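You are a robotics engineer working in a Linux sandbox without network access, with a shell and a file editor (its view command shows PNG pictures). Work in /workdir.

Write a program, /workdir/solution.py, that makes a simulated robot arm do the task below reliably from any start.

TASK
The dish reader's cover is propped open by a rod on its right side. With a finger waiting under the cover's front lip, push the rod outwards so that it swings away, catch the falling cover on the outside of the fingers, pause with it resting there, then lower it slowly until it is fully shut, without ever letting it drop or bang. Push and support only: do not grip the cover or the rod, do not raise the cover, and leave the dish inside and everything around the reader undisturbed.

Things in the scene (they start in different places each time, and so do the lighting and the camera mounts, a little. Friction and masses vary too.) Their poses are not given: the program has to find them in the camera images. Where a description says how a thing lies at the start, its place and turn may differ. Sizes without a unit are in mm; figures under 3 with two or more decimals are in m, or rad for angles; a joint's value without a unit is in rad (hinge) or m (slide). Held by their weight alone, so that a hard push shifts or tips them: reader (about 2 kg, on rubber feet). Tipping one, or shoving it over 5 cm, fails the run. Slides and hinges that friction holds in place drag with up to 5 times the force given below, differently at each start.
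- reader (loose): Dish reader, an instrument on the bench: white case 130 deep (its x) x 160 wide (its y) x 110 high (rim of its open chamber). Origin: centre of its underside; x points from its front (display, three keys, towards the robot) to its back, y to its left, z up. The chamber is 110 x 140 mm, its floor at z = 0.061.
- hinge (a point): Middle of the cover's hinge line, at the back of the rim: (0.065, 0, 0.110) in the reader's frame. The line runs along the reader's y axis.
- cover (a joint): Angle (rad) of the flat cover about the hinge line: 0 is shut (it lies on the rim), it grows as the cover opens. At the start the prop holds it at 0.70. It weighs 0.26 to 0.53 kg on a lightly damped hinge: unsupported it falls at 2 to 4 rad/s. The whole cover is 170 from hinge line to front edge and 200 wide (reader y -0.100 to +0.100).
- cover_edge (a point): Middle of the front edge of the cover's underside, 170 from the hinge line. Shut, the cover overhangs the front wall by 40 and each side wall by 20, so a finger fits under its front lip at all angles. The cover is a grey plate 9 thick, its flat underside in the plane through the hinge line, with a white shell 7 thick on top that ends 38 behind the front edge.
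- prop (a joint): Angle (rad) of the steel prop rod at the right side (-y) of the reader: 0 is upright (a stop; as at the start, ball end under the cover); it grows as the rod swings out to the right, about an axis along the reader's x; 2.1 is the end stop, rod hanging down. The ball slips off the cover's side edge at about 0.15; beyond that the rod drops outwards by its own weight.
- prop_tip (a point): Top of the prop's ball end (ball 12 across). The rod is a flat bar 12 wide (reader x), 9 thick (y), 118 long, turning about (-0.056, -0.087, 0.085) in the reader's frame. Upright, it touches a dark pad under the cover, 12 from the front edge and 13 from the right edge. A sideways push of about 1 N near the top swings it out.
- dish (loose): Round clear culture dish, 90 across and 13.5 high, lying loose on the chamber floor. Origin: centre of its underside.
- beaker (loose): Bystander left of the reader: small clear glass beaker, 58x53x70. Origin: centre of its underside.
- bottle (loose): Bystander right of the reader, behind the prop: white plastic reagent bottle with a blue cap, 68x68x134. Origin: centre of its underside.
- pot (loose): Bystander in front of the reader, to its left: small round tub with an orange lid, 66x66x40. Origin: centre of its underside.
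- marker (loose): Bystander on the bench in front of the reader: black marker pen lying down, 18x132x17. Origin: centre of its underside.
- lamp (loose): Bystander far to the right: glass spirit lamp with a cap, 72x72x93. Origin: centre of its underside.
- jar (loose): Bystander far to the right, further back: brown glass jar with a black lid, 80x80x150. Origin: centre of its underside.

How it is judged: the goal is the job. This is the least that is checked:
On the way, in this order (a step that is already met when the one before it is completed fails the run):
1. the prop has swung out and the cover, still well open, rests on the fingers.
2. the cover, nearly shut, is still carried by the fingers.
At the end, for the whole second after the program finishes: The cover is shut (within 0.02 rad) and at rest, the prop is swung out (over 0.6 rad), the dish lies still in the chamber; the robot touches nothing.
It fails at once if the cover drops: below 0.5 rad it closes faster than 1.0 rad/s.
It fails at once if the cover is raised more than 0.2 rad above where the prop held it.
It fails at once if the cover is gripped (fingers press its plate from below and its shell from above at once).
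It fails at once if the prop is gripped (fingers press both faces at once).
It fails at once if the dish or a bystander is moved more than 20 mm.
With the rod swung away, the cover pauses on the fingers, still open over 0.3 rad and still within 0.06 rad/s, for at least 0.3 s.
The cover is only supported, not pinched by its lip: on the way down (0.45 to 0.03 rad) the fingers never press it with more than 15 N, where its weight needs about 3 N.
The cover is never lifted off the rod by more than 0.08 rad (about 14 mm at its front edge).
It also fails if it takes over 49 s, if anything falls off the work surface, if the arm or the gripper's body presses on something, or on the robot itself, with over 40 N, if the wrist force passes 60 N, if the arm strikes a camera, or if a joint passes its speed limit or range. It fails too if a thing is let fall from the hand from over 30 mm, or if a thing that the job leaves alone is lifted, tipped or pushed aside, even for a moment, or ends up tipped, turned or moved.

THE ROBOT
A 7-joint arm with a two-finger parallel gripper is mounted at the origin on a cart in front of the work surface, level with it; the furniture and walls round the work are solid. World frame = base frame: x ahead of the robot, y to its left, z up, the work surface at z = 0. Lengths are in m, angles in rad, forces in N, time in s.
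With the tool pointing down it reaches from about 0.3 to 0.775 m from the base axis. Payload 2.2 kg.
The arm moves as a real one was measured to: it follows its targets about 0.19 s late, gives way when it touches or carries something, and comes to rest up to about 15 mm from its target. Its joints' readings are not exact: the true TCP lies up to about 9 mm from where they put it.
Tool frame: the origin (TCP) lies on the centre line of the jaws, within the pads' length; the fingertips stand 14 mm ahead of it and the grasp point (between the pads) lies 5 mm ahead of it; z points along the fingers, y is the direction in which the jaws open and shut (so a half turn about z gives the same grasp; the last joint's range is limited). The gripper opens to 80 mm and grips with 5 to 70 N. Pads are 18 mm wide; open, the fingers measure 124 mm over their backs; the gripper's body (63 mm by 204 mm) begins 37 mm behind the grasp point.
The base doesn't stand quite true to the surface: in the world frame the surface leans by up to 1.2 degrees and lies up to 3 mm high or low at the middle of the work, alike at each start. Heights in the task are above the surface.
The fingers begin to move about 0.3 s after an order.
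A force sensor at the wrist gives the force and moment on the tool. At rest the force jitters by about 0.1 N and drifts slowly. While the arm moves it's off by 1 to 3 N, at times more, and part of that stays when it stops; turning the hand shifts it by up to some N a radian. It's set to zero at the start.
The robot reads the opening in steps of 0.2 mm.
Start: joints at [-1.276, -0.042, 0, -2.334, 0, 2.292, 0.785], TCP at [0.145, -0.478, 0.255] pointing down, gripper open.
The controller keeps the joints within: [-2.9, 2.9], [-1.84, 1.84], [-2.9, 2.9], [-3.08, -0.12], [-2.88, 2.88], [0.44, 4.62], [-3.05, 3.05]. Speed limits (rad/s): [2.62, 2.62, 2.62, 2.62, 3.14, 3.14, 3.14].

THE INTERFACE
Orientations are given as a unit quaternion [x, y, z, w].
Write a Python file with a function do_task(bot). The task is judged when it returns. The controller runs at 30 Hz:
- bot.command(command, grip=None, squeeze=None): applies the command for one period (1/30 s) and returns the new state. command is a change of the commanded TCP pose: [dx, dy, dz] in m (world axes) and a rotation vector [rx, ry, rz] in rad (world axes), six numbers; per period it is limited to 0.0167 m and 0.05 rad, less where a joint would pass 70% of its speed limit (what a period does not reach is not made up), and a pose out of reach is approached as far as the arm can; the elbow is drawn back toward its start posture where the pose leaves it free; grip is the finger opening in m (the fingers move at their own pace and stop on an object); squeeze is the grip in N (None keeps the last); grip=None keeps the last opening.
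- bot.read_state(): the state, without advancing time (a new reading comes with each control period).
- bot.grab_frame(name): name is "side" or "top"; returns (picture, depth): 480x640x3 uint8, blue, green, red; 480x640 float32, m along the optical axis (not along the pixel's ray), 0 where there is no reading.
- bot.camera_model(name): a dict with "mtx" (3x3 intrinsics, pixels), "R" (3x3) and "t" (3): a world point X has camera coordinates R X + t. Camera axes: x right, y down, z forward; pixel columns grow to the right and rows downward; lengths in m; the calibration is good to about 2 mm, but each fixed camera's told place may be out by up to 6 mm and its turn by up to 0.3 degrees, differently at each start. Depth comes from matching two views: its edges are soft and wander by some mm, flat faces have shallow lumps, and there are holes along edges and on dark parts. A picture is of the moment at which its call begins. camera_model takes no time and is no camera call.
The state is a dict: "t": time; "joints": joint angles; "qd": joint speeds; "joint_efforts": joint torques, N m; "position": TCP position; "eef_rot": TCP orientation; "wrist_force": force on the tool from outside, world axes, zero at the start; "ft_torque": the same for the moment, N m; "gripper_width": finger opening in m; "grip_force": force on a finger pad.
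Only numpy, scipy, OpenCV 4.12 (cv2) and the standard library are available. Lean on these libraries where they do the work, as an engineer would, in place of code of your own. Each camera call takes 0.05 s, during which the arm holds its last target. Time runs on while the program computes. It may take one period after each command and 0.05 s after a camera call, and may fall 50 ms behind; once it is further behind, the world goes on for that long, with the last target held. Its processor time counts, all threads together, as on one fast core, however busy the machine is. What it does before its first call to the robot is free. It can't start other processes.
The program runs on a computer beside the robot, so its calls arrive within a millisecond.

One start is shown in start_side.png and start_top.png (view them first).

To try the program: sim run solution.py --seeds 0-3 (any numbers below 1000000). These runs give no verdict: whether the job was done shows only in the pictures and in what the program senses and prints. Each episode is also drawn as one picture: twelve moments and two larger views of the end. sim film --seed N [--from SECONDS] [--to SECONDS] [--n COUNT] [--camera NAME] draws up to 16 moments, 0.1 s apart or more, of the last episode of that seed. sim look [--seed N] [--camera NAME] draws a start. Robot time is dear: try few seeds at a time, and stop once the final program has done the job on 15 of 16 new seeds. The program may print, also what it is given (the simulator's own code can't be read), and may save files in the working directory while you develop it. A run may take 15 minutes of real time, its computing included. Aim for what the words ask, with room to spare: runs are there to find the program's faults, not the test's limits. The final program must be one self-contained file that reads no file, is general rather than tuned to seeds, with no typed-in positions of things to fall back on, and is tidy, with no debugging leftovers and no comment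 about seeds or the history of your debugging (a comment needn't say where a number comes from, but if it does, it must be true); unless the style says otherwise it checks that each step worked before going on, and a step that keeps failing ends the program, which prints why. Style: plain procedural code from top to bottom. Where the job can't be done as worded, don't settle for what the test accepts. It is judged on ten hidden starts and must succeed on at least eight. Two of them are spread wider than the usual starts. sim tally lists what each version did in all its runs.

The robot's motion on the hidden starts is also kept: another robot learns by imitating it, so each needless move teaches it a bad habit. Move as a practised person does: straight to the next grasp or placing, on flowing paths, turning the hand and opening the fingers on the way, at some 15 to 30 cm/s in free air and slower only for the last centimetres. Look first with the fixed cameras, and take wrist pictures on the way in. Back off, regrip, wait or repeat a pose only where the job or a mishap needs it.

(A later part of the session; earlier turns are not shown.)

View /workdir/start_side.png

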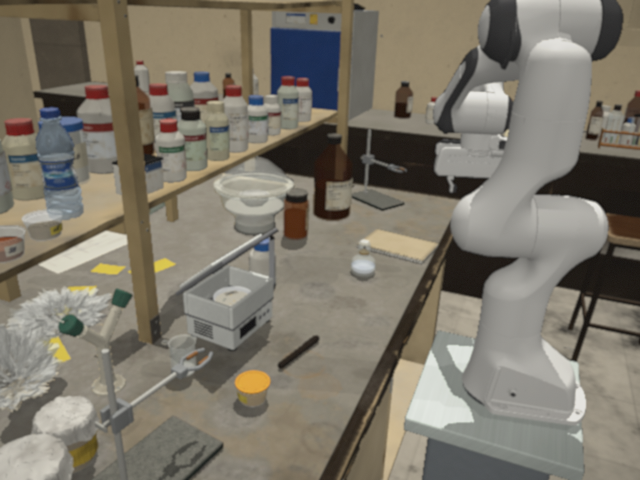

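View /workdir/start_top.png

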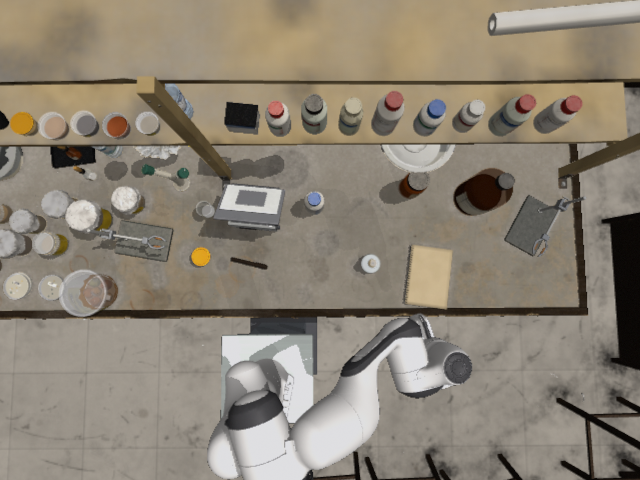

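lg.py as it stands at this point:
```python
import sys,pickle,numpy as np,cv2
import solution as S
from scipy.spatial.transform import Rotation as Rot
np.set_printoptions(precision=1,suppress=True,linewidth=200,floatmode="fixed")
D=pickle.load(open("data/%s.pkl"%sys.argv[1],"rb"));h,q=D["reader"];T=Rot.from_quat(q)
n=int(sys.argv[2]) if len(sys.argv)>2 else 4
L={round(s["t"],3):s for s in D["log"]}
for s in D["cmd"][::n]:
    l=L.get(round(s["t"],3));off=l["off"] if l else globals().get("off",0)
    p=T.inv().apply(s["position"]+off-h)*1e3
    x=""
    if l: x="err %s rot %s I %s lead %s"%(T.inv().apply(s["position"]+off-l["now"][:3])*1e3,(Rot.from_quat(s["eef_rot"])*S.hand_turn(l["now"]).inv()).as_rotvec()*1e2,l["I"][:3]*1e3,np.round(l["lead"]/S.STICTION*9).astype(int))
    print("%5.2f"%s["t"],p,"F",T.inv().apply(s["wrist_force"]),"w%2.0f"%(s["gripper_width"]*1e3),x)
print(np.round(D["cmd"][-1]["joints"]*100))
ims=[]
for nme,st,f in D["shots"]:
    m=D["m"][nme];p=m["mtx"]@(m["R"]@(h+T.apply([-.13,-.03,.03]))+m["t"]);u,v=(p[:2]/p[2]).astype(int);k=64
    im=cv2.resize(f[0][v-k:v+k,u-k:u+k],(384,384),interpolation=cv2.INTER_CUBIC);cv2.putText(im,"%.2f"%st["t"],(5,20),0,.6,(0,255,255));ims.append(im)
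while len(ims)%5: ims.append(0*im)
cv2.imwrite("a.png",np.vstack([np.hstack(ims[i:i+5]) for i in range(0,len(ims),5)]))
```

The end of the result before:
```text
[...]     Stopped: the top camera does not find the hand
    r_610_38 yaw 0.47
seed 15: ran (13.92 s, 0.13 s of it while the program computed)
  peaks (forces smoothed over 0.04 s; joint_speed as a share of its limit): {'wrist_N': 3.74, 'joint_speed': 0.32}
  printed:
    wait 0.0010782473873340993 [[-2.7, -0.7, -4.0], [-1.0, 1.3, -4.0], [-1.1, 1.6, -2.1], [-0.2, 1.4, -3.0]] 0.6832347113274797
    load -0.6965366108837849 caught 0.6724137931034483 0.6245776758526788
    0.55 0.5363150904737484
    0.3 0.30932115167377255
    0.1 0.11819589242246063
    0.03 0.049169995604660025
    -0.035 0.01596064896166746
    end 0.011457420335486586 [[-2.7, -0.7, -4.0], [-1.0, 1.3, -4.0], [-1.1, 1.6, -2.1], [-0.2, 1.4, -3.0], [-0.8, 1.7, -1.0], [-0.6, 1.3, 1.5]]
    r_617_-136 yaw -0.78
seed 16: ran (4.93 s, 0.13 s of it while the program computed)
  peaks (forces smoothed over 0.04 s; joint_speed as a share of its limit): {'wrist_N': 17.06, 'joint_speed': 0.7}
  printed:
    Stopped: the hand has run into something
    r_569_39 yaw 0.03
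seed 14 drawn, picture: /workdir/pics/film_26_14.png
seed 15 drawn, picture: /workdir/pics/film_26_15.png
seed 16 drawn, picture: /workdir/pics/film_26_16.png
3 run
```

```bash
cd /workdir; python3 lg.py r_610_38 8 | tail -3; cp a.png b1.png; python3 lg.py r_617_-136 4 | tail -75;  cp a.png b2.png; python3 lg.py r_569_39 2; python3 -c "
import cv2,numpy as np,pickle
cv2.imwrite('a.png',np.vstack([cv2.imread(f) for f in ('b1.png','b2.png','a.png')]))
np.set_printoptions(precision=3,suppress=True)
D=pickle.load(open('data/r_569_39.pkl','rb'))
for s in D['cmd'][30::3]: print('%.2f'%s['t'],s['joints'])"
```

View /workdir/a.png

View /workdir/pics/film_26_16.png

```text
 2.95 [-190.3  -60.7  108.3] F [-0.3  1.1 -0.1] w 0 
 3.27 [-169.8  -59.5  101.2] F [ 0.1 -0.2 -0.0] w 0 err [-1.6 -0.5 -0.6] rot [-0.3  0.5  0.6] I [ 0.7 -2.9  3.6] lead [ 9  9 -6  9  9 -9 -9]
[ -22.0   -5.0   -2.0 -255.0  172.0  262.0 -147.0]
 2.22 [-153.6 -151.8  172.7] F [-0.5 -0.0  0.4] w 0 err [-0.4 -0.3  5.0] rot [-0.5 -0.9  0.1] I [-1.8 -6.0  7.4] lead [-9 -9  9  1 -9  9  9]
 2.40 [-160.8 -119.5  169.7] F [-0.3  0.1  0.5] w 0 err [ 0.5 -0.4  6.2] rot [-1.5 -1.8  0.4] I [-1.5 -5.9  6.0] lead [-9 -9  9  9 -9  9  9]
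 2.53 [-164.9 -101.4  164.3] F [-0.5 -0.5  0.6] w 0 err [ 1.1 -2.3  6.7] rot [-1.4 -1.4  0.1] I [-1.3 -5.4  4.5] lead [-9 -9  9  9 -9  9  9]
 2.67 [-167.6  -83.4  155.8] F [-0.4  0.2  0.2] w 0 err [1.2 0.5 6.4] rot [-0.9 -0.9  0.2] I [-1.2 -4.9  2.8] lead [-9 -9  9  9 -9  9  9]
 2.80 [-169.3  -71.3  145.4] F [-1.2  0.3 -0.6] w 0 err [0.4 1.7 5.8] rot [-0.5 -0.5  0.2] I [-1.6 -5.0  1.1] lead [-9 -9  9  9 -9  9  9]
 2.98 [-167.8  -64.3  129.5] F [-0.2  0.0 -0.5] w 0 err [-0.0  0.5  2.4] rot [-0.5 -0.2 -0.0] I [-2.0 -5.3  0.2] lead [-9 -9  9  9 -9  9  9]
 3.12 [-164.1  -63.3  121.5] F [ 0.1 -0.5  0.1] w 0 err [ 0.2 -1.9  3.2] rot [-0.5 -0.1 -0.1] I [-1.9 -5.2 -0.6] lead [-9 -9  9  9 -9  9  9]
 3.30 [-157.8  -59.3  112.1] F [-0.1  0.1 -0.4] w 0 err [ 1.0 -0.0  2.4] rot [-0.4 -0.2  0.1] I [-1.7 -4.8 -1.4] lead [-9 -9  9  9 -9  9  9]
 3.43 [-153.5  -58.0  107.1] F [-0.4  0.5  0.3] w 0 err [0.5 0.5 2.4] rot [-0.3  0.0  0.0] I [-2.0 -4.8 -2.1] lead [-9 -9  9  9 -9  9  9]
 3.57 [-149.5  -59.2  102.1] F [-1.0 -0.3 -0.3] w 0 err [-0.0 -0.9  1.1] rot [-0.3  0.1  0.0] I [-2.1 -4.7 -2.6] lead [-9 -9  9  9 -6  9  9]
 3.70 [-145.1  -60.0   98.7] F [-1.0 -0.8 -0.1] w 0 err [ 0.2 -1.9  0.4] rot [-0.2 -0.0 -0.2] I [-1.8 -4.5 -2.8] lead [-9 -9  9  9  2  9  9]
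 3.83 [-140.6  -59.6   97.4] F [-0.4 -0.4 -0.4] w 0 err [ 1.0 -1.6  1.2] rot [ 0.1 -0.5 -0.7] I [-1.5 -4.0 -3.0] lead [-9 -9  9  9  9  9  9]
 3.97 [-137.0  -59.1   96.7] F [-0.3 -0.1  0.3] w 0 err [ 1.3 -1.1  1.9] rot [ 0.2 -0.9 -1.0] I [-1.5 -3.5 -3.3] lead [-9 -9  9  9  9  9  7]
 4.10 [-134.7  -59.0   95.1] F [-0.5 -0.2 -0.3] w 0 err [ 0.8 -1.0  1.3] rot [ 0.1 -0.6 -0.7] I [-1.5 -3.1 -3.8] lead [-9 -9  9  9  9  9 -1]
 4.23 [-132.9  -59.1   93.5] F [-0.6 -0.1 -0.4] w 0 err [ 0.2 -1.1  0.5] rot [-0.4  0.1 -0.0] I [-1.4 -2.8 -4.1] lead [-9 -9  9  9  9  9 -9]
 4.37 [-131.1  -59.2   92.7] F [ 0.1 -0.3  0.1] w 0 err [ 0.2 -1.2  0.3] rot [-0.9  0.6  0.5] I [-1.2 -2.5 -4.2] lead [-9 -9  9  9  9  9 -9]
 4.50 [-129.7  -59.1   92.4] F [-0.1 -0.3 -0.0] w 0 err [ 0.4 -1.1  0.3] rot [-0.8  0.5  0.4] I [-1.1 -2.2 -4.3] lead [-9 -4  9  9  9  8 -9]
 4.63 [-129.6  -58.7   91.7] F [-0.2 -0.2  0.0] w 0 err [-0.0 -0.7 -0.2] rot [-0.4  0.4  0.2] I [-1.0 -2.0 -4.3] lead [-2  5  9  9  9  4 -9]
 4.77 [-130.2  -58.0   90.8] F [-0.1  0.1 -0.2] w 0 
 4.90 [-130.9  -57.1   89.8] F [-0.0 -0.0 -0.0] w 0 
 5.03 [-131.2  -56.9   89.4] F [-0.1 -0.1  0.3] w 0 
 5.17 [-131.5  -56.8   89.1] F [0.1 0.1 0.3] w 0 
 5.35 [-131.7  -56.6   88.7] F [0.2 0.0 0.2] w 0 
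 5.48 [-131.9  -56.5   88.5] F [-0.1 -0.2  0.1] w 0 
 5.62 [-132.1  -56.3   88.2] F [-0.1 -0.2 -0.1] w 7 
 5.75 [-132.2  -56.1   88.0] F [-0.0  0.2  0.2] w19 
 5.88 [-132.2  -55.0   88.2] F [ 0.0  0.2 -0.3] w33 
 6.02 [-132.3  -54.5   88.1] F [-0.3 -0.5 -0.2] w46 
 6.15 [-132.6  -54.4   87.8] F [-0.4  0.4 -0.4] w60 
 6.28 [-132.8  -54.3   87.5] F [-0.8 -0.2 -0.4] w69 
 6.42 [-132.9  -54.2   87.3] F [-1.3 -0.6 -0.6] w70 
 6.55 [-133.0  -54.1   87.1] F [-0.6 -0.5 -0.8] w70 
 6.68 [-133.1  -54.1   87.0] F [-0.7 -0.6 -0.6] w70 
 6.82 [-133.2  -54.1   86.8] F [-1.0 -0.8 -0.5] w70 
 7.05 [-133.1  -53.6   87.2] F [-0.9 -0.9 -0.3] w70 err [-3.6  4.4 -4.7] rot [1.2 0.7 0.6] I [-0.8 -2.4 -3.8] lead [ 9  9  8  7  9 -2 -9]
 7.18 [-132.9  -54.1   87.6] F [-1.0  1.1 -0.5] w70 err [-3.5  3.9 -4.3] rot [1.2 0.8 0.5] I [-1.0 -3.9 -2.7] lead [ 9  9  9 -2  9 -5 -9]
 7.32 [-132.7  -57.1   86.7] F [-0.8  0.4 -0.1] w70 err [-3.1  0.9 -5.0] rot [1.1 1.0 0.0] I [-0.9 -5.1 -1.5] lead [ 9  8  9 -9  9 -5 -9]
 7.45 [-133.0  -62.2   84.9] F [-0.9  0.4 -0.4] w70 err [-2.6 -4.2 -5.7] rot [ 0.9  1.6 -0.8] I [-0.1 -5.5 -0.1] lead [ 9 -1  9 -9  9 -1 -9]
 7.58 [-132.7  -63.3   85.0] F [-1.2  0.1 -1.1] w70 err [-0.6 -5.3 -3.3] rot [ 0.1  1.6 -0.7] I [ 1.2 -4.9  1.3] lead [ 9 -9  9 -9  9  9 -9]
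 7.72 [-133.0  -62.5   84.8] F [-0.1 -1.0 -0.4] w70 err [ 1.6 -4.5 -0.0] rot [-0.9  1.1  0.0] I [ 2.0 -3.9  1.8] lead [ 9 -9  9 -9  9  9 -9]
 7.85 [-135.8  -62.0   80.4] F [-0.1 -1.9  1.0] w70 err [ 1.9 -4.0  0.0] rot [-1.2  0.8  0.3] I [ 2.5 -2.7  1.7] lead [ 9 -9  9 -9  9  9 -9]
 7.98 [-139.7  -61.5   74.3] F [-1.0 -1.1 -1.1] w70 
 8.17 [-143.5  -60.1   68.0] F [-0.5 -0.6  0.0] w70 err [ 1.0 -2.1 -1.2] rot [-0.8  1.0  0.3] I [ 3.3 -1.1  2.4] lead [ 9 -9  9 -9  9  9 -9]
 8.30 [-146.1  -59.6   63.8] F [-0.5 -0.9 -1.0] w70 err [ 1.0 -1.6 -0.4] rot [-0.5  0.8  0.2] I [ 3.4 -0.5  2.6] lead [ 8 -9  9 -9  9  9 -9]
 8.43 [-149.1  -59.1   58.7] F [-0.2 -1.0 -1.0] w70 err [ 0.5 -1.1 -0.4] rot [-0.4  0.7  0.2] I [ 3.5 -0.1  2.7] lead [-2 -9  9 -9  9  9 -9]
 8.57 [-151.6  -59.2   53.8] F [-0.1 -0.2 -1.4] w70 err [ 0.3 -1.2 -0.1] rot [-0.4  0.5 -0.1] I [3.7 0.2 2.8] lead [-9 -9  9 -9  9  9 -9]
 8.70 [-153.8  -59.3   49.3] F [-0.3 -0.2 -1.1] w70 err [ 0.2 -1.3  0.6] rot [-0.5  0.2 -0.3] I [3.8 0.5 2.8] lead [-9 -9  9 -9  9  9 -9]
 8.83 [-155.9  -59.2   44.1] F [-0.2 -0.4 -1.2] w70 err [ 0.1 -1.2  0.8] rot [-0.5  0.2 -0.3] I [4.0 0.8 2.6] lead [-9 -9  9 -9  9  9 -9]
 8.97 [-157.8  -59.3   38.6] F [-0.2 -0.2 -0.8] w70 err [-0.0 -1.3  0.6] rot [-0.4  0.1 -0.2] I [4.3 1.0 2.4] lead [-9 -9  9 -4  9  9 -9]
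 9.15 [-160.3  -59.1   31.9] F [ 0.0 -0.4 -1.3] w70 err [-0.6 -1.1  0.7] rot [-0.3 -0.0  0.0] I [4.6 1.2 2.3] lead [-9 -9  9  8  9  9 -9]
 9.28 [-161.7  -57.1   27.7] F [-0.6 -1.1 -0.6] w70 err [-0.6  0.9  2.0] rot [-0.2 -0.3  0.3] I [4.8 1.2 2.0] lead [-9 -9  9  9  9  9 -9]
 9.42 [-162.9  -54.9   22.4] F [-1.5 -0.8 -0.9] w70 err [-0.6  3.1  2.1] rot [-0.0 -0.3  0.5] I [4.5 0.7 1.4] lead [-9 -9  9  9  9  9 -9]
 9.55 [-164.2  -55.1   16.4] F [-0.9 -0.5 -1.3] w70 err [-0.9  2.9  1.1] rot [ 0.0 -0.2  0.5] I [ 4.1 -0.0  0.9] lead [-9 -9  9  9  9  9 -9]
 9.68 [-164.9  -55.1   11.2] F [-2.0 -0.6 -1.4] w70 err [-0.9  2.9  0.6] rot [ 0.0 -0.2  0.6] I [ 3.7 -0.7  0.7] lead [-9 -9  9  9  9  9 -9]
 9.82 [-165.4  -55.2    7.0] F [-1.4 -0.0 -0.6] w70 err [-0.9  2.8  0.3] rot [ 0.0 -0.2  0.6] I [ 3.3 -1.4  0.6] lead [-9 -9  9  9  9  9 -9]
10.00 [-166.0  -55.3    2.4] F [-1.9  0.7 -0.9] w70 err [-1.0  2.7  0.1] rot [ 0.0 -0.2  0.6] I [ 3.0 -2.1  0.5] lead [-9 -9  9  9  9  9 -9]
10.13 [-166.2  -55.4   -0.1] F [-1.9  0.3 -0.6] w70 err [-1.0  2.6  0.3] rot [ 0.0 -0.2  0.6] I [ 2.7 -2.8  0.4] lead [-9 -9  9  9  9  9 -9]
10.27 [-166.4  -55.4   -2.5] F [-2.3  0.3 -0.7] w70 err [-1.0  2.6  0.2] rot [ 0.1 -0.2  0.5] I [ 2.4 -3.5  0.4] lead [-9 -9  9  9  9  9 -9]
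10.40 [-166.5  -55.5   -4.7] F [-2.9  0.7 -1.2] w70 err [-1.0  2.5 -0.0] rot [ 0.1 -0.2  0.5] I [ 2.1 -4.2  0.3] lead [-9 -8  9  9  9  8 -9]
10.53 [-166.6  -55.5   -6.6] F [-2.8  0.9 -1.1] w70 err [-1.1  2.5 -0.2] rot [ 0.2 -0.2  0.4] I [ 1.8 -4.8  0.4] lead [-9 -5  9  9  9  6 -9]
10.67 [-166.8  -55.6   -8.2] F [-2.6  1.2 -1.3] w70 
10.85 [-167.0  -55.5  -10.0] F [-2.7  1.1 -1.0] w70 err [-1.3  2.5  0.0] rot [ 0.6 -0.3 -0.1] I [ 1.4 -6.2  0.5] lead [-9 -1  9  9  9  6 -9]
10.98 [-167.0  -55.5  -11.1] F [-3.0  1.3 -1.3] w70 err [-1.3  2.5  0.4] rot [ 0.7 -0.3 -0.0] I [ 1.2 -6.9  0.4] lead [-9 -1  9  9  9  6 -9]
11.12 [-166.9  -55.6  -12.7] F [-3.2  1.2 -1.0] w70 err [-1.2  2.4  0.4] rot [ 0.7 -0.3  0.1] I [ 1.0 -7.6  0.3] lead [-9 -3  9  9  9  6 -9]
11.25 [-166.8  -55.7  -14.7] F [-3.4  2.0 -0.8] w70 err [-1.2  2.3  0.0] rot [ 0.4 -0.2  0.2] I [ 0.8 -8.3  0.2] lead [-9 -3  9  9  9  5 -9]
11.38 [-165.8  -57.1  -15.9] F [-2.0  1.0 -0.9] w70 err [-0.2  0.9  0.5] rot [ 0.1 -0.3 -0.1] I [ 0.6 -8.8  0.1] lead [-9  1  9  9  9  3 -9]
11.52 [-165.1  -58.3  -17.0] F [-1.5  0.7 -0.2] w70 err [ 0.6 -0.3  0.9] rot [ 0.0 -0.4 -0.6] I [ 0.5 -8.9 -0.1] lead [ 0  9  9  4  9 -1 -9]
11.70 [-165.6  -60.1  -17.9] F [-0.1  0.3  0.4] w70 err [ 1.5 -2.1  0.9] rot [ 0.4 -0.5 -1.2] I [ 0.4 -8.6 -0.3] lead [ 9  9  9 -9  9 -9 -9]
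11.83 [-166.6  -66.2  -18.5] F [ 0.3 -0.2  0.4] w70 err [ 4.2 -8.2 -0.1] rot [ 0.1 -0.1 -2.1] I [ 0.8 -7.3 -0.5] lead [ 9  9 -1 -9  9 -9 -9]
11.97 [-171.2  -67.8  -18.6] F [ 0.2 -1.0  0.3] w70 err [ 6.4 -9.8 -2.1] rot [ 0.0  0.1 -2.0] I [ 1.5 -4.6 -0.2] lead [ 9  9 -9 -9  9 -9 -9]
12.10 [-180.9  -65.2  -16.6] F [ 0.1 -0.2 -0.0] w70 err [ 6.4 -7.2 -3.0] rot [-0.3 -0.2 -1.1] I [ 1.9 -1.7  0.5] lead [ 9  9 -9 -9  9 -9 -9]
12.23 [-192.6  -61.7  -12.5] F [0.1 0.1 0.3] w70 err [ 3.5 -3.7 -1.6] rot [-0.9 -0.6 -0.5] I [2.0 0.5 1.2] lead [ 9  9 -9 -9  9 -9 -9]
12.37 [-202.4  -59.1   -9.0] F [-0.6  0.2  0.2] w70 err [-0.0 -1.1 -0.2] rot [-1.0 -0.8 -0.0] I [2.1 1.4 1.5] lead [ 9  9 -9 -9  9 -9 -9]
12.50 [-206.4  -58.4   -7.4] F [-0.5 -0.1  0.0] w70 err [-1.0 -0.4  0.3] rot [-0.5 -0.9  0.0] I [2.3 1.4 1.5] lead [ 9  9 -8 -9  9 -9 -9]
[-157.0 -113.0  195.0 -285.0  -13.0  356.0  245.0]
 0.22 [-439.4 -503.5  144.3] F [-0.0 -0.1  0.1] w80 err [-0.0  0.0 -0.0] rot [0.4 0.1 0.0] I [ 0.0  0.0 -0.0] lead [ 0  0  0 -1  0  1  0]
 0.28 [-439.4 -503.5  144.3] F [0.1 0.0 0.2] w80 err [-0.0  0.0 -0.0] rot [ 0.4  0.1 -0.0] I [ 0.0  0.0 -0.0] lead [ 2 -2  3 -6  0  3  0]
 0.35 [-439.4 -503.4  144.2] F [ 0.1 -0.1  0.2] w80 err [-0.0  0.1 -0.1] rot [ 0.5  0.1 -0.0] I [ 0.0 -0.0  0.0] lead [ 9 -9  9 -9  0  7 -1]
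 0.42 [-439.0 -503.1  143.9] F [-0.9  0.5 -0.3] w80 err [ 0.4  0.4 -0.4] rot [0.5 0.1 0.1] I [ 0.0 -0.0  0.0] lead [ 9 -9  9 -9  1  9 -5]
 0.48 [-436.5 -503.0  143.9] F [-1.1  0.2 -0.3] w80 err [ 1.5 -0.6 -0.5] rot [0.1 0.1 0.2] I [-0.1 -0.1  0.1] lead [ 9 -9  9 -9  3  9 -9]
 0.55 [-432.3 -501.3  144.0] F [-0.5 -0.9 -0.3] w77 err [ 2.5 -1.6 -0.7] rot [-0.0  0.0  0.3] I [-0.3  0.0  0.2] lead [ 9 -9  9 -9  6  9 -9]
 0.62 [-426.5 -497.2  143.7] F [-0.6 -0.7 -0.4] w71 err [ 3.1 -1.8 -1.5] rot [0.1 0.1 0.5] I [-0.7  0.3  0.3] lead [ 9 -9  9 -9  9  9 -9]
 0.68 [-419.4 -490.5  143.2] F [-1.4 -0.3 -0.1] w65 err [ 3.3 -1.2 -2.8] rot [0.5 0.3 0.5] I [-1.1  0.5  0.5] lead [ 9 -9  9 -9  9  9 -9]
 0.75 [-410.9 -481.7  142.7] F [-1.3 -0.8  0.2] w58 err [ 3.1 -0.1 -4.1] rot [0.9 0.6 0.5] I [-1.6  0.6  0.9] lead [ 9 -9  9 -9  9  9 -9]
 0.82 [-400.6 -470.9  142.7] F [-1.1 -0.2 -1.2] w51 err [ 2.9  1.2 -5.2] rot [1.2 0.9 0.4] I [-2.0  0.5  1.5] lead [ 9 -9  9 -9  9  9 -9]
 0.88 [-388.6 -458.6  143.4] F [ 0.1 -0.5 -0.8] w45 err [ 2.7  2.2 -5.7] rot [1.4 1.0 0.3] I [-2.3  0.3  2.2] lead [ 9 -9  9 -9  9  9 -9]
 0.95 [-375.5 -445.1  144.9] F [ 1.1 -0.1 -1.6] w38 err [ 2.4  3.0 -5.6] rot [1.4 1.0 0.1] I [-2.7 -0.0  3.0] lead [ 9 -9  9 -9  9  9 -9]
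 1.02 [-362.1 -431.2  147.2] F [ 0.2 -1.6  0.3] w31 err [ 2.6  3.7 -4.7] rot [ 1.3  1.0 -0.0] I [-3.0 -0.4  3.7] lead [ 9 -9  9 -9  9  9 -9]
 1.08 [-349.2 -417.3  149.8] F [ 0.5  0.7 -0.4] w25 err [ 2.7  4.2 -3.3] rot [1.0 0.9 0.0] I [-3.3 -1.0  4.3] lead [ 9 -9  9 -9  9  9 -9]
 1.15 [-336.9 -403.6  152.5] F [0.2 0.3 0.0] w18 err [ 2.4  4.3 -2.0] rot [0.6 0.8 0.0] I [-3.7 -1.6  4.7] lead [ 9 -9  9 -9  9  9 -9]
 1.22 [-325.4 -389.9  154.8] F [-0.3 -1.4  1.4] w12 err [ 1.6  4.0 -1.0] rot [0.4 0.7 0.0] I [-4.0 -2.1  4.9] lead [ 9 -9  9 -9  9  9 -9]
 1.28 [-314.6 -376.2  156.6] F [-0.9 -0.6  1.0] w 5 err [ 0.6  3.4 -0.5] rot [ 0.2  0.6 -0.0] I [-4.1 -2.7  5.0] lead [ 9 -9  9 -9  9  9 -9]
 1.35 [-304.1 -362.3  157.8] F [ 0.3 -0.5 -1.0] w 1 err [-0.4  2.6 -0.5] rot [ 0.1  0.6 -0.1] I [-4.1 -3.1  5.1] lead [ 9 -9  9 -9  9  9 -9]
 1.42 [-293.7 -348.1  158.6] F [ 0.7 -1.1  1.0] w 0 err [-1.1  1.9 -0.9] rot [ 0.1  0.6 -0.1] I [-4.1 -3.4  5.1] lead [ 9 -9  9 -9  9  9 -9]
 1.48 [-283.3 -333.4  159.4] F [0.2 0.2 0.2] w 0 err [-1.4  1.4 -1.3] rot [ 0.1  0.6 -0.1] I [-3.9 -3.6  5.3] lead [ 9 -9  9 -9  9  9 -9]
 1.55 [-273.0 -318.2  160.2] F [0.3 0.3 0.1] w 0 err [-1.4  1.1 -1.7] rot [ 0.1  0.6 -0.1] I [-3.7 -3.8  5.5] lead [ 9 -9  9 -9  9  9 -9]
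 1.62 [-263.1 -302.5  161.2] F [-0.1  0.1  0.2] w 0 err [-1.1  0.9 -1.7] rot [ 0.1  0.6 -0.1] I [-3.5 -3.9  5.7] lead [ 9 -9  9 -9  9  9 -9]
 1.68 [-253.6 -286.5  162.4] F [ 0.2 -0.5  0.5] w 0 err [-1.0  0.9 -1.6] rot [ 0.0  0.7 -0.1] I [-3.4 -4.1  5.9] lead [ 9 -9  9 -9  9  9 -9]
 1.75 [-244.8 -270.1  163.7] F [-0.5 -0.5 -0.2] w 0 err [-1.0  0.8 -1.4] rot [-0.0  0.7 -0.1] I [-3.2 -4.2  6.1] lead [ 9 -9  9 -9  9  9 -9]
 1.82 [-236.8 -253.5  164.8] F [-0.1 -1.6  0.2] w 0 err [-1.2  0.8 -1.1] rot [-0.1  0.6 -0.1] I [-3.1 -4.3  6.3] lead [ 9 -9 -6 -9  9  9 -9]
 1.88 [-229.5 -236.9  165.8] F [1.6 1.8 0.2] w 0 err [-1.7  0.5 -1.0] rot [-0.1  0.6 -0.2] I [-2.9 -4.4  6.4] lead [ 9 -9 -9 -9  9  9 -9]
 1.95 [-223.2 -220.8  166.5] F [0.9 0.1 0.8] w 0 err [-2.6 -0.2 -0.9] rot [-0.1  0.5 -0.5] I [-2.7 -4.4  6.6] lead [ 9 -9 -9 -9  9  9 -9]
 2.02 [-217.7 -205.1  166.9] F [ 0.5  0.8 -0.5] w 0 err [-3.6 -1.2 -1.0] rot [-0.0  0.4 -0.7] I [-2.3 -4.3  6.7] lead [ 9 -9 -9 -9  9  9 -9]
 2.08 [-212.5 -189.5  167.0] F [0.6 0.7 0.3] w 0 err [-4.3 -2.0 -1.1] rot [ 0.0  0.4 -0.8] I [-1.8 -4.1  6.8] lead [ 9 -9 -9 -9  9  9 -9]
 2.15 [-207.6 -174.0  166.6] F [ 0.8  1.0 -0.6] w 0 err [-4.6 -2.2 -1.3] rot [-0.0  0.4 -0.7] I [-1.2 -3.8  7.0] lead [ 9 -9 -9 -9  9  9 -9]
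 2.22 [-203.0 -158.8  165.9] F [0.8 0.4 0.1] w 0 err [-4.6 -2.1 -1.5] rot [-0.0  0.4 -0.7] I [-0.6 -3.5  7.2] lead [ 9 -9 -9 -9  9  9 -9]
 2.28 [-198.8 -144.2  164.6] F [1.5 1.5 1.4] w 0 err [-4.4 -1.5 -1.8] rot [-0.0  0.5 -0.5] I [-0.0 -3.3  7.4] lead [ 9 -9 -9 -9  9  9 -9]
 2.35 [-195.2 -130.3  162.7] F [1.5 1.4 1.2] w 0 err [-4.2 -0.6 -2.2] rot [-0.2  0.6 -0.4] I [ 0.6 -3.1  7.6] lead [ 9 -5 -9 -9  9  9 -9]
 2.42 [-192.8 -117.6  160.5] F [0.5 1.2 0.2] w 0 err [-4.6  0.3 -2.3] rot [-0.4  0.7 -0.3] I [ 1.1 -3.0  7.9] lead [ 9  9 -9 -9  9  9 -9]
 2.53 [-192.4  -99.7  152.8] F [0.4 1.4 0.4] w 0 err [-8.0  2.5 -5.7] rot [0.1 0.9 0.4] I [ 1.9 -3.2  8.4] lead [ 9  9 -9 -9  9  9 -9]
 2.60 [-194.2  -92.6  145.3] F [-0.2  1.2 -0.5] w 0 err [-11.8   1.1  -9.7] rot [0.7 2.2 0.2] I [ 3.2 -3.4  9.4] lead [ 9  9 -9 -9  9  9 -9]
 2.67 [-194.3  -87.4  140.1] F [-0.2  0.6 -0.4] w 0 err [-13.7  -1.0 -11.2] rot [ 0.8  3.0 -0.1] I [ 4.9 -3.4 10.8] lead [ 9  9 -9 -9  9  9 -9]
 2.73 [-191.8  -82.9  137.4] F [-0.8 -0.2 -0.4] w 0 err [-13.0  -2.6  -9.7] rot [ 0.6  2.9 -0.2] I [ 6.8 -3.2 12.4] lead [ 9  9 -9 -9 -5  9 -9]
 2.80 [-186.6  -78.3  137.0] F [ 0.8  1.4 -0.4] w 0 err [-9.4 -3.0 -5.7] rot [0.5 2.4 0.2] I [ 8.4 -2.8 13.6] lead [ 9  9 -9 -9 -9  9 -9]
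 2.87 [-181.1  -73.5  136.4] F [ 0.4  1.0 -0.3] w 0 err [-5.7 -2.3 -1.7] rot [0.4 2.0 0.7] I [ 9.5 -2.4 14.2] lead [ 9  9 -9 -9 -9  9  9]
 2.93 [-176.5  -69.2  134.2] F [1.8 1.1 1.5] w 0 
 3.05 [-172.2  -65.1  124.7] F [-0.4  0.6  0.4] w 0 err [-1.7 -0.4 -2.3] rot [-0.0  1.7  1.2] I [10.4 -2.0 14.5] lead [ 9  9 -9 -9 -9  9  9]
 3.12 [-171.1  -63.3  119.3] F [-0.2  0.9  0.2] w 0 err [-2.7 -0.4 -3.5] rot [-0.6  2.6  0.9] I [10.7 -1.9 14.9] lead [ 9  9 -9 -9 -9  9  9]
 3.18 [-168.8  -62.3  116.6] F [-0.7 -0.0  0.5] w 0 err [-2.7 -0.7 -2.2] rot [-1.1  2.5  0.7] I [11.0 -1.9 15.3] lead [ 9  9 -9 -9 -9  9  9]
 3.25 [-165.8  -61.6  115.6] F [-0.5  0.5  0.6] w 0 err [-2.2 -1.1  0.4] rot [-1.4  1.8  0.5] I [11.4 -1.7 15.5] lead [ 9  9 -9 -8 -9  9  9]
 3.32 [-163.4  -61.1  114.5] F [-0.1  0.3  0.4] w 0 
 3.43 [-158.2  -61.9  113.9] F [-0.0  0.2  1.3] w 0 err [-0.9 -2.9  6.3] rot [-0.7 -0.9  0.0] I [11.9 -1.3 14.9] lead [ 9  9 -9  9 -9  9  9]
 3.50 [-153.3  -62.6  113.9] F [-0.7 -1.1  0.7] w 0 err [ 1.5 -4.0  8.7] rot [-0.9 -1.1 -0.3] I [12.0 -0.9 13.9] lead [-9  9 -9  9 -9  9  9]
 3.57 [-147.9  -62.3  113.9] F [1.1 0.6 1.2] w 0 err [ 4.6 -3.9 10.8] rot [-1.1 -1.4 -0.5] I [11.7 -0.3 12.7] lead [-9  9  4  9 -9  9  9]
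 3.63 [-143.5  -62.0  113.4] F [-7.9 -1.6  9.1] w 0 
[  70.0   -4.0  -82.0 -301.0  -13.0  389.0   76.0]
1.22 [-1.078 -0.271  0.126 -2.583  0.047  2.411  0.739]
1.32 [-1.036 -0.309  0.142 -2.619  0.064  2.433  0.722]
1.42 [-0.989 -0.344  0.156 -2.654  0.082  2.456  0.705]
1.52 [-0.938 -0.376  0.17  -2.686  0.101  2.48   0.689]
1.62 [-0.883 -0.408  0.182 -2.717  0.122  2.504  0.673]
1.72 [-0.823 -0.441  0.193 -2.748  0.143  2.529  0.657]
1.82 [-0.76  -0.473  0.201 -2.779  0.167  2.557  0.639]
1.92 [-0.695 -0.505  0.207 -2.811  0.193  2.588  0.619]
2.02 [-0.63  -0.533  0.209 -2.843  0.221  2.625  0.595]
2.12 [-0.562 -0.556  0.211 -2.874  0.251  2.668  0.568]
2.22 [-0.493 -0.571  0.212 -2.904  0.284  2.719  0.541]
2.32 [-0.423 -0.577  0.212 -2.933  0.32   2.78   0.512]
2.42 [-0.353 -0.577  0.209 -2.964  0.36   2.852  0.481]
2.57 [-0.227 -0.557  0.164 -3.013  0.429  2.974  0.419]
2.67 [-0.14  -0.527  0.111 -3.035  0.464  3.059  0.379]
2.77 [-0.024 -0.488  0.022 -3.044  0.489  3.166  0.338]
2.87 [ 0.134 -0.445 -0.116 -3.044  0.49   3.279  0.308]
3.02 [ 0.394 -0.378 -0.378 -3.051  0.412  3.452  0.325]
3.12 [ 0.521 -0.331 -0.521 -3.059  0.33   3.546  0.371]
3.22 [ 0.607 -0.283 -0.635 -3.062  0.224  3.636  0.44 ]
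3.32 [ 0.668 -0.229 -0.735 -3.061  0.1    3.721  0.529]
3.47 [ 0.7   -0.138 -0.812 -3.043 -0.048  3.821  0.657]
3.57 [ 0.7   -0.08  -0.821 -3.019 -0.101  3.862  0.719]
```

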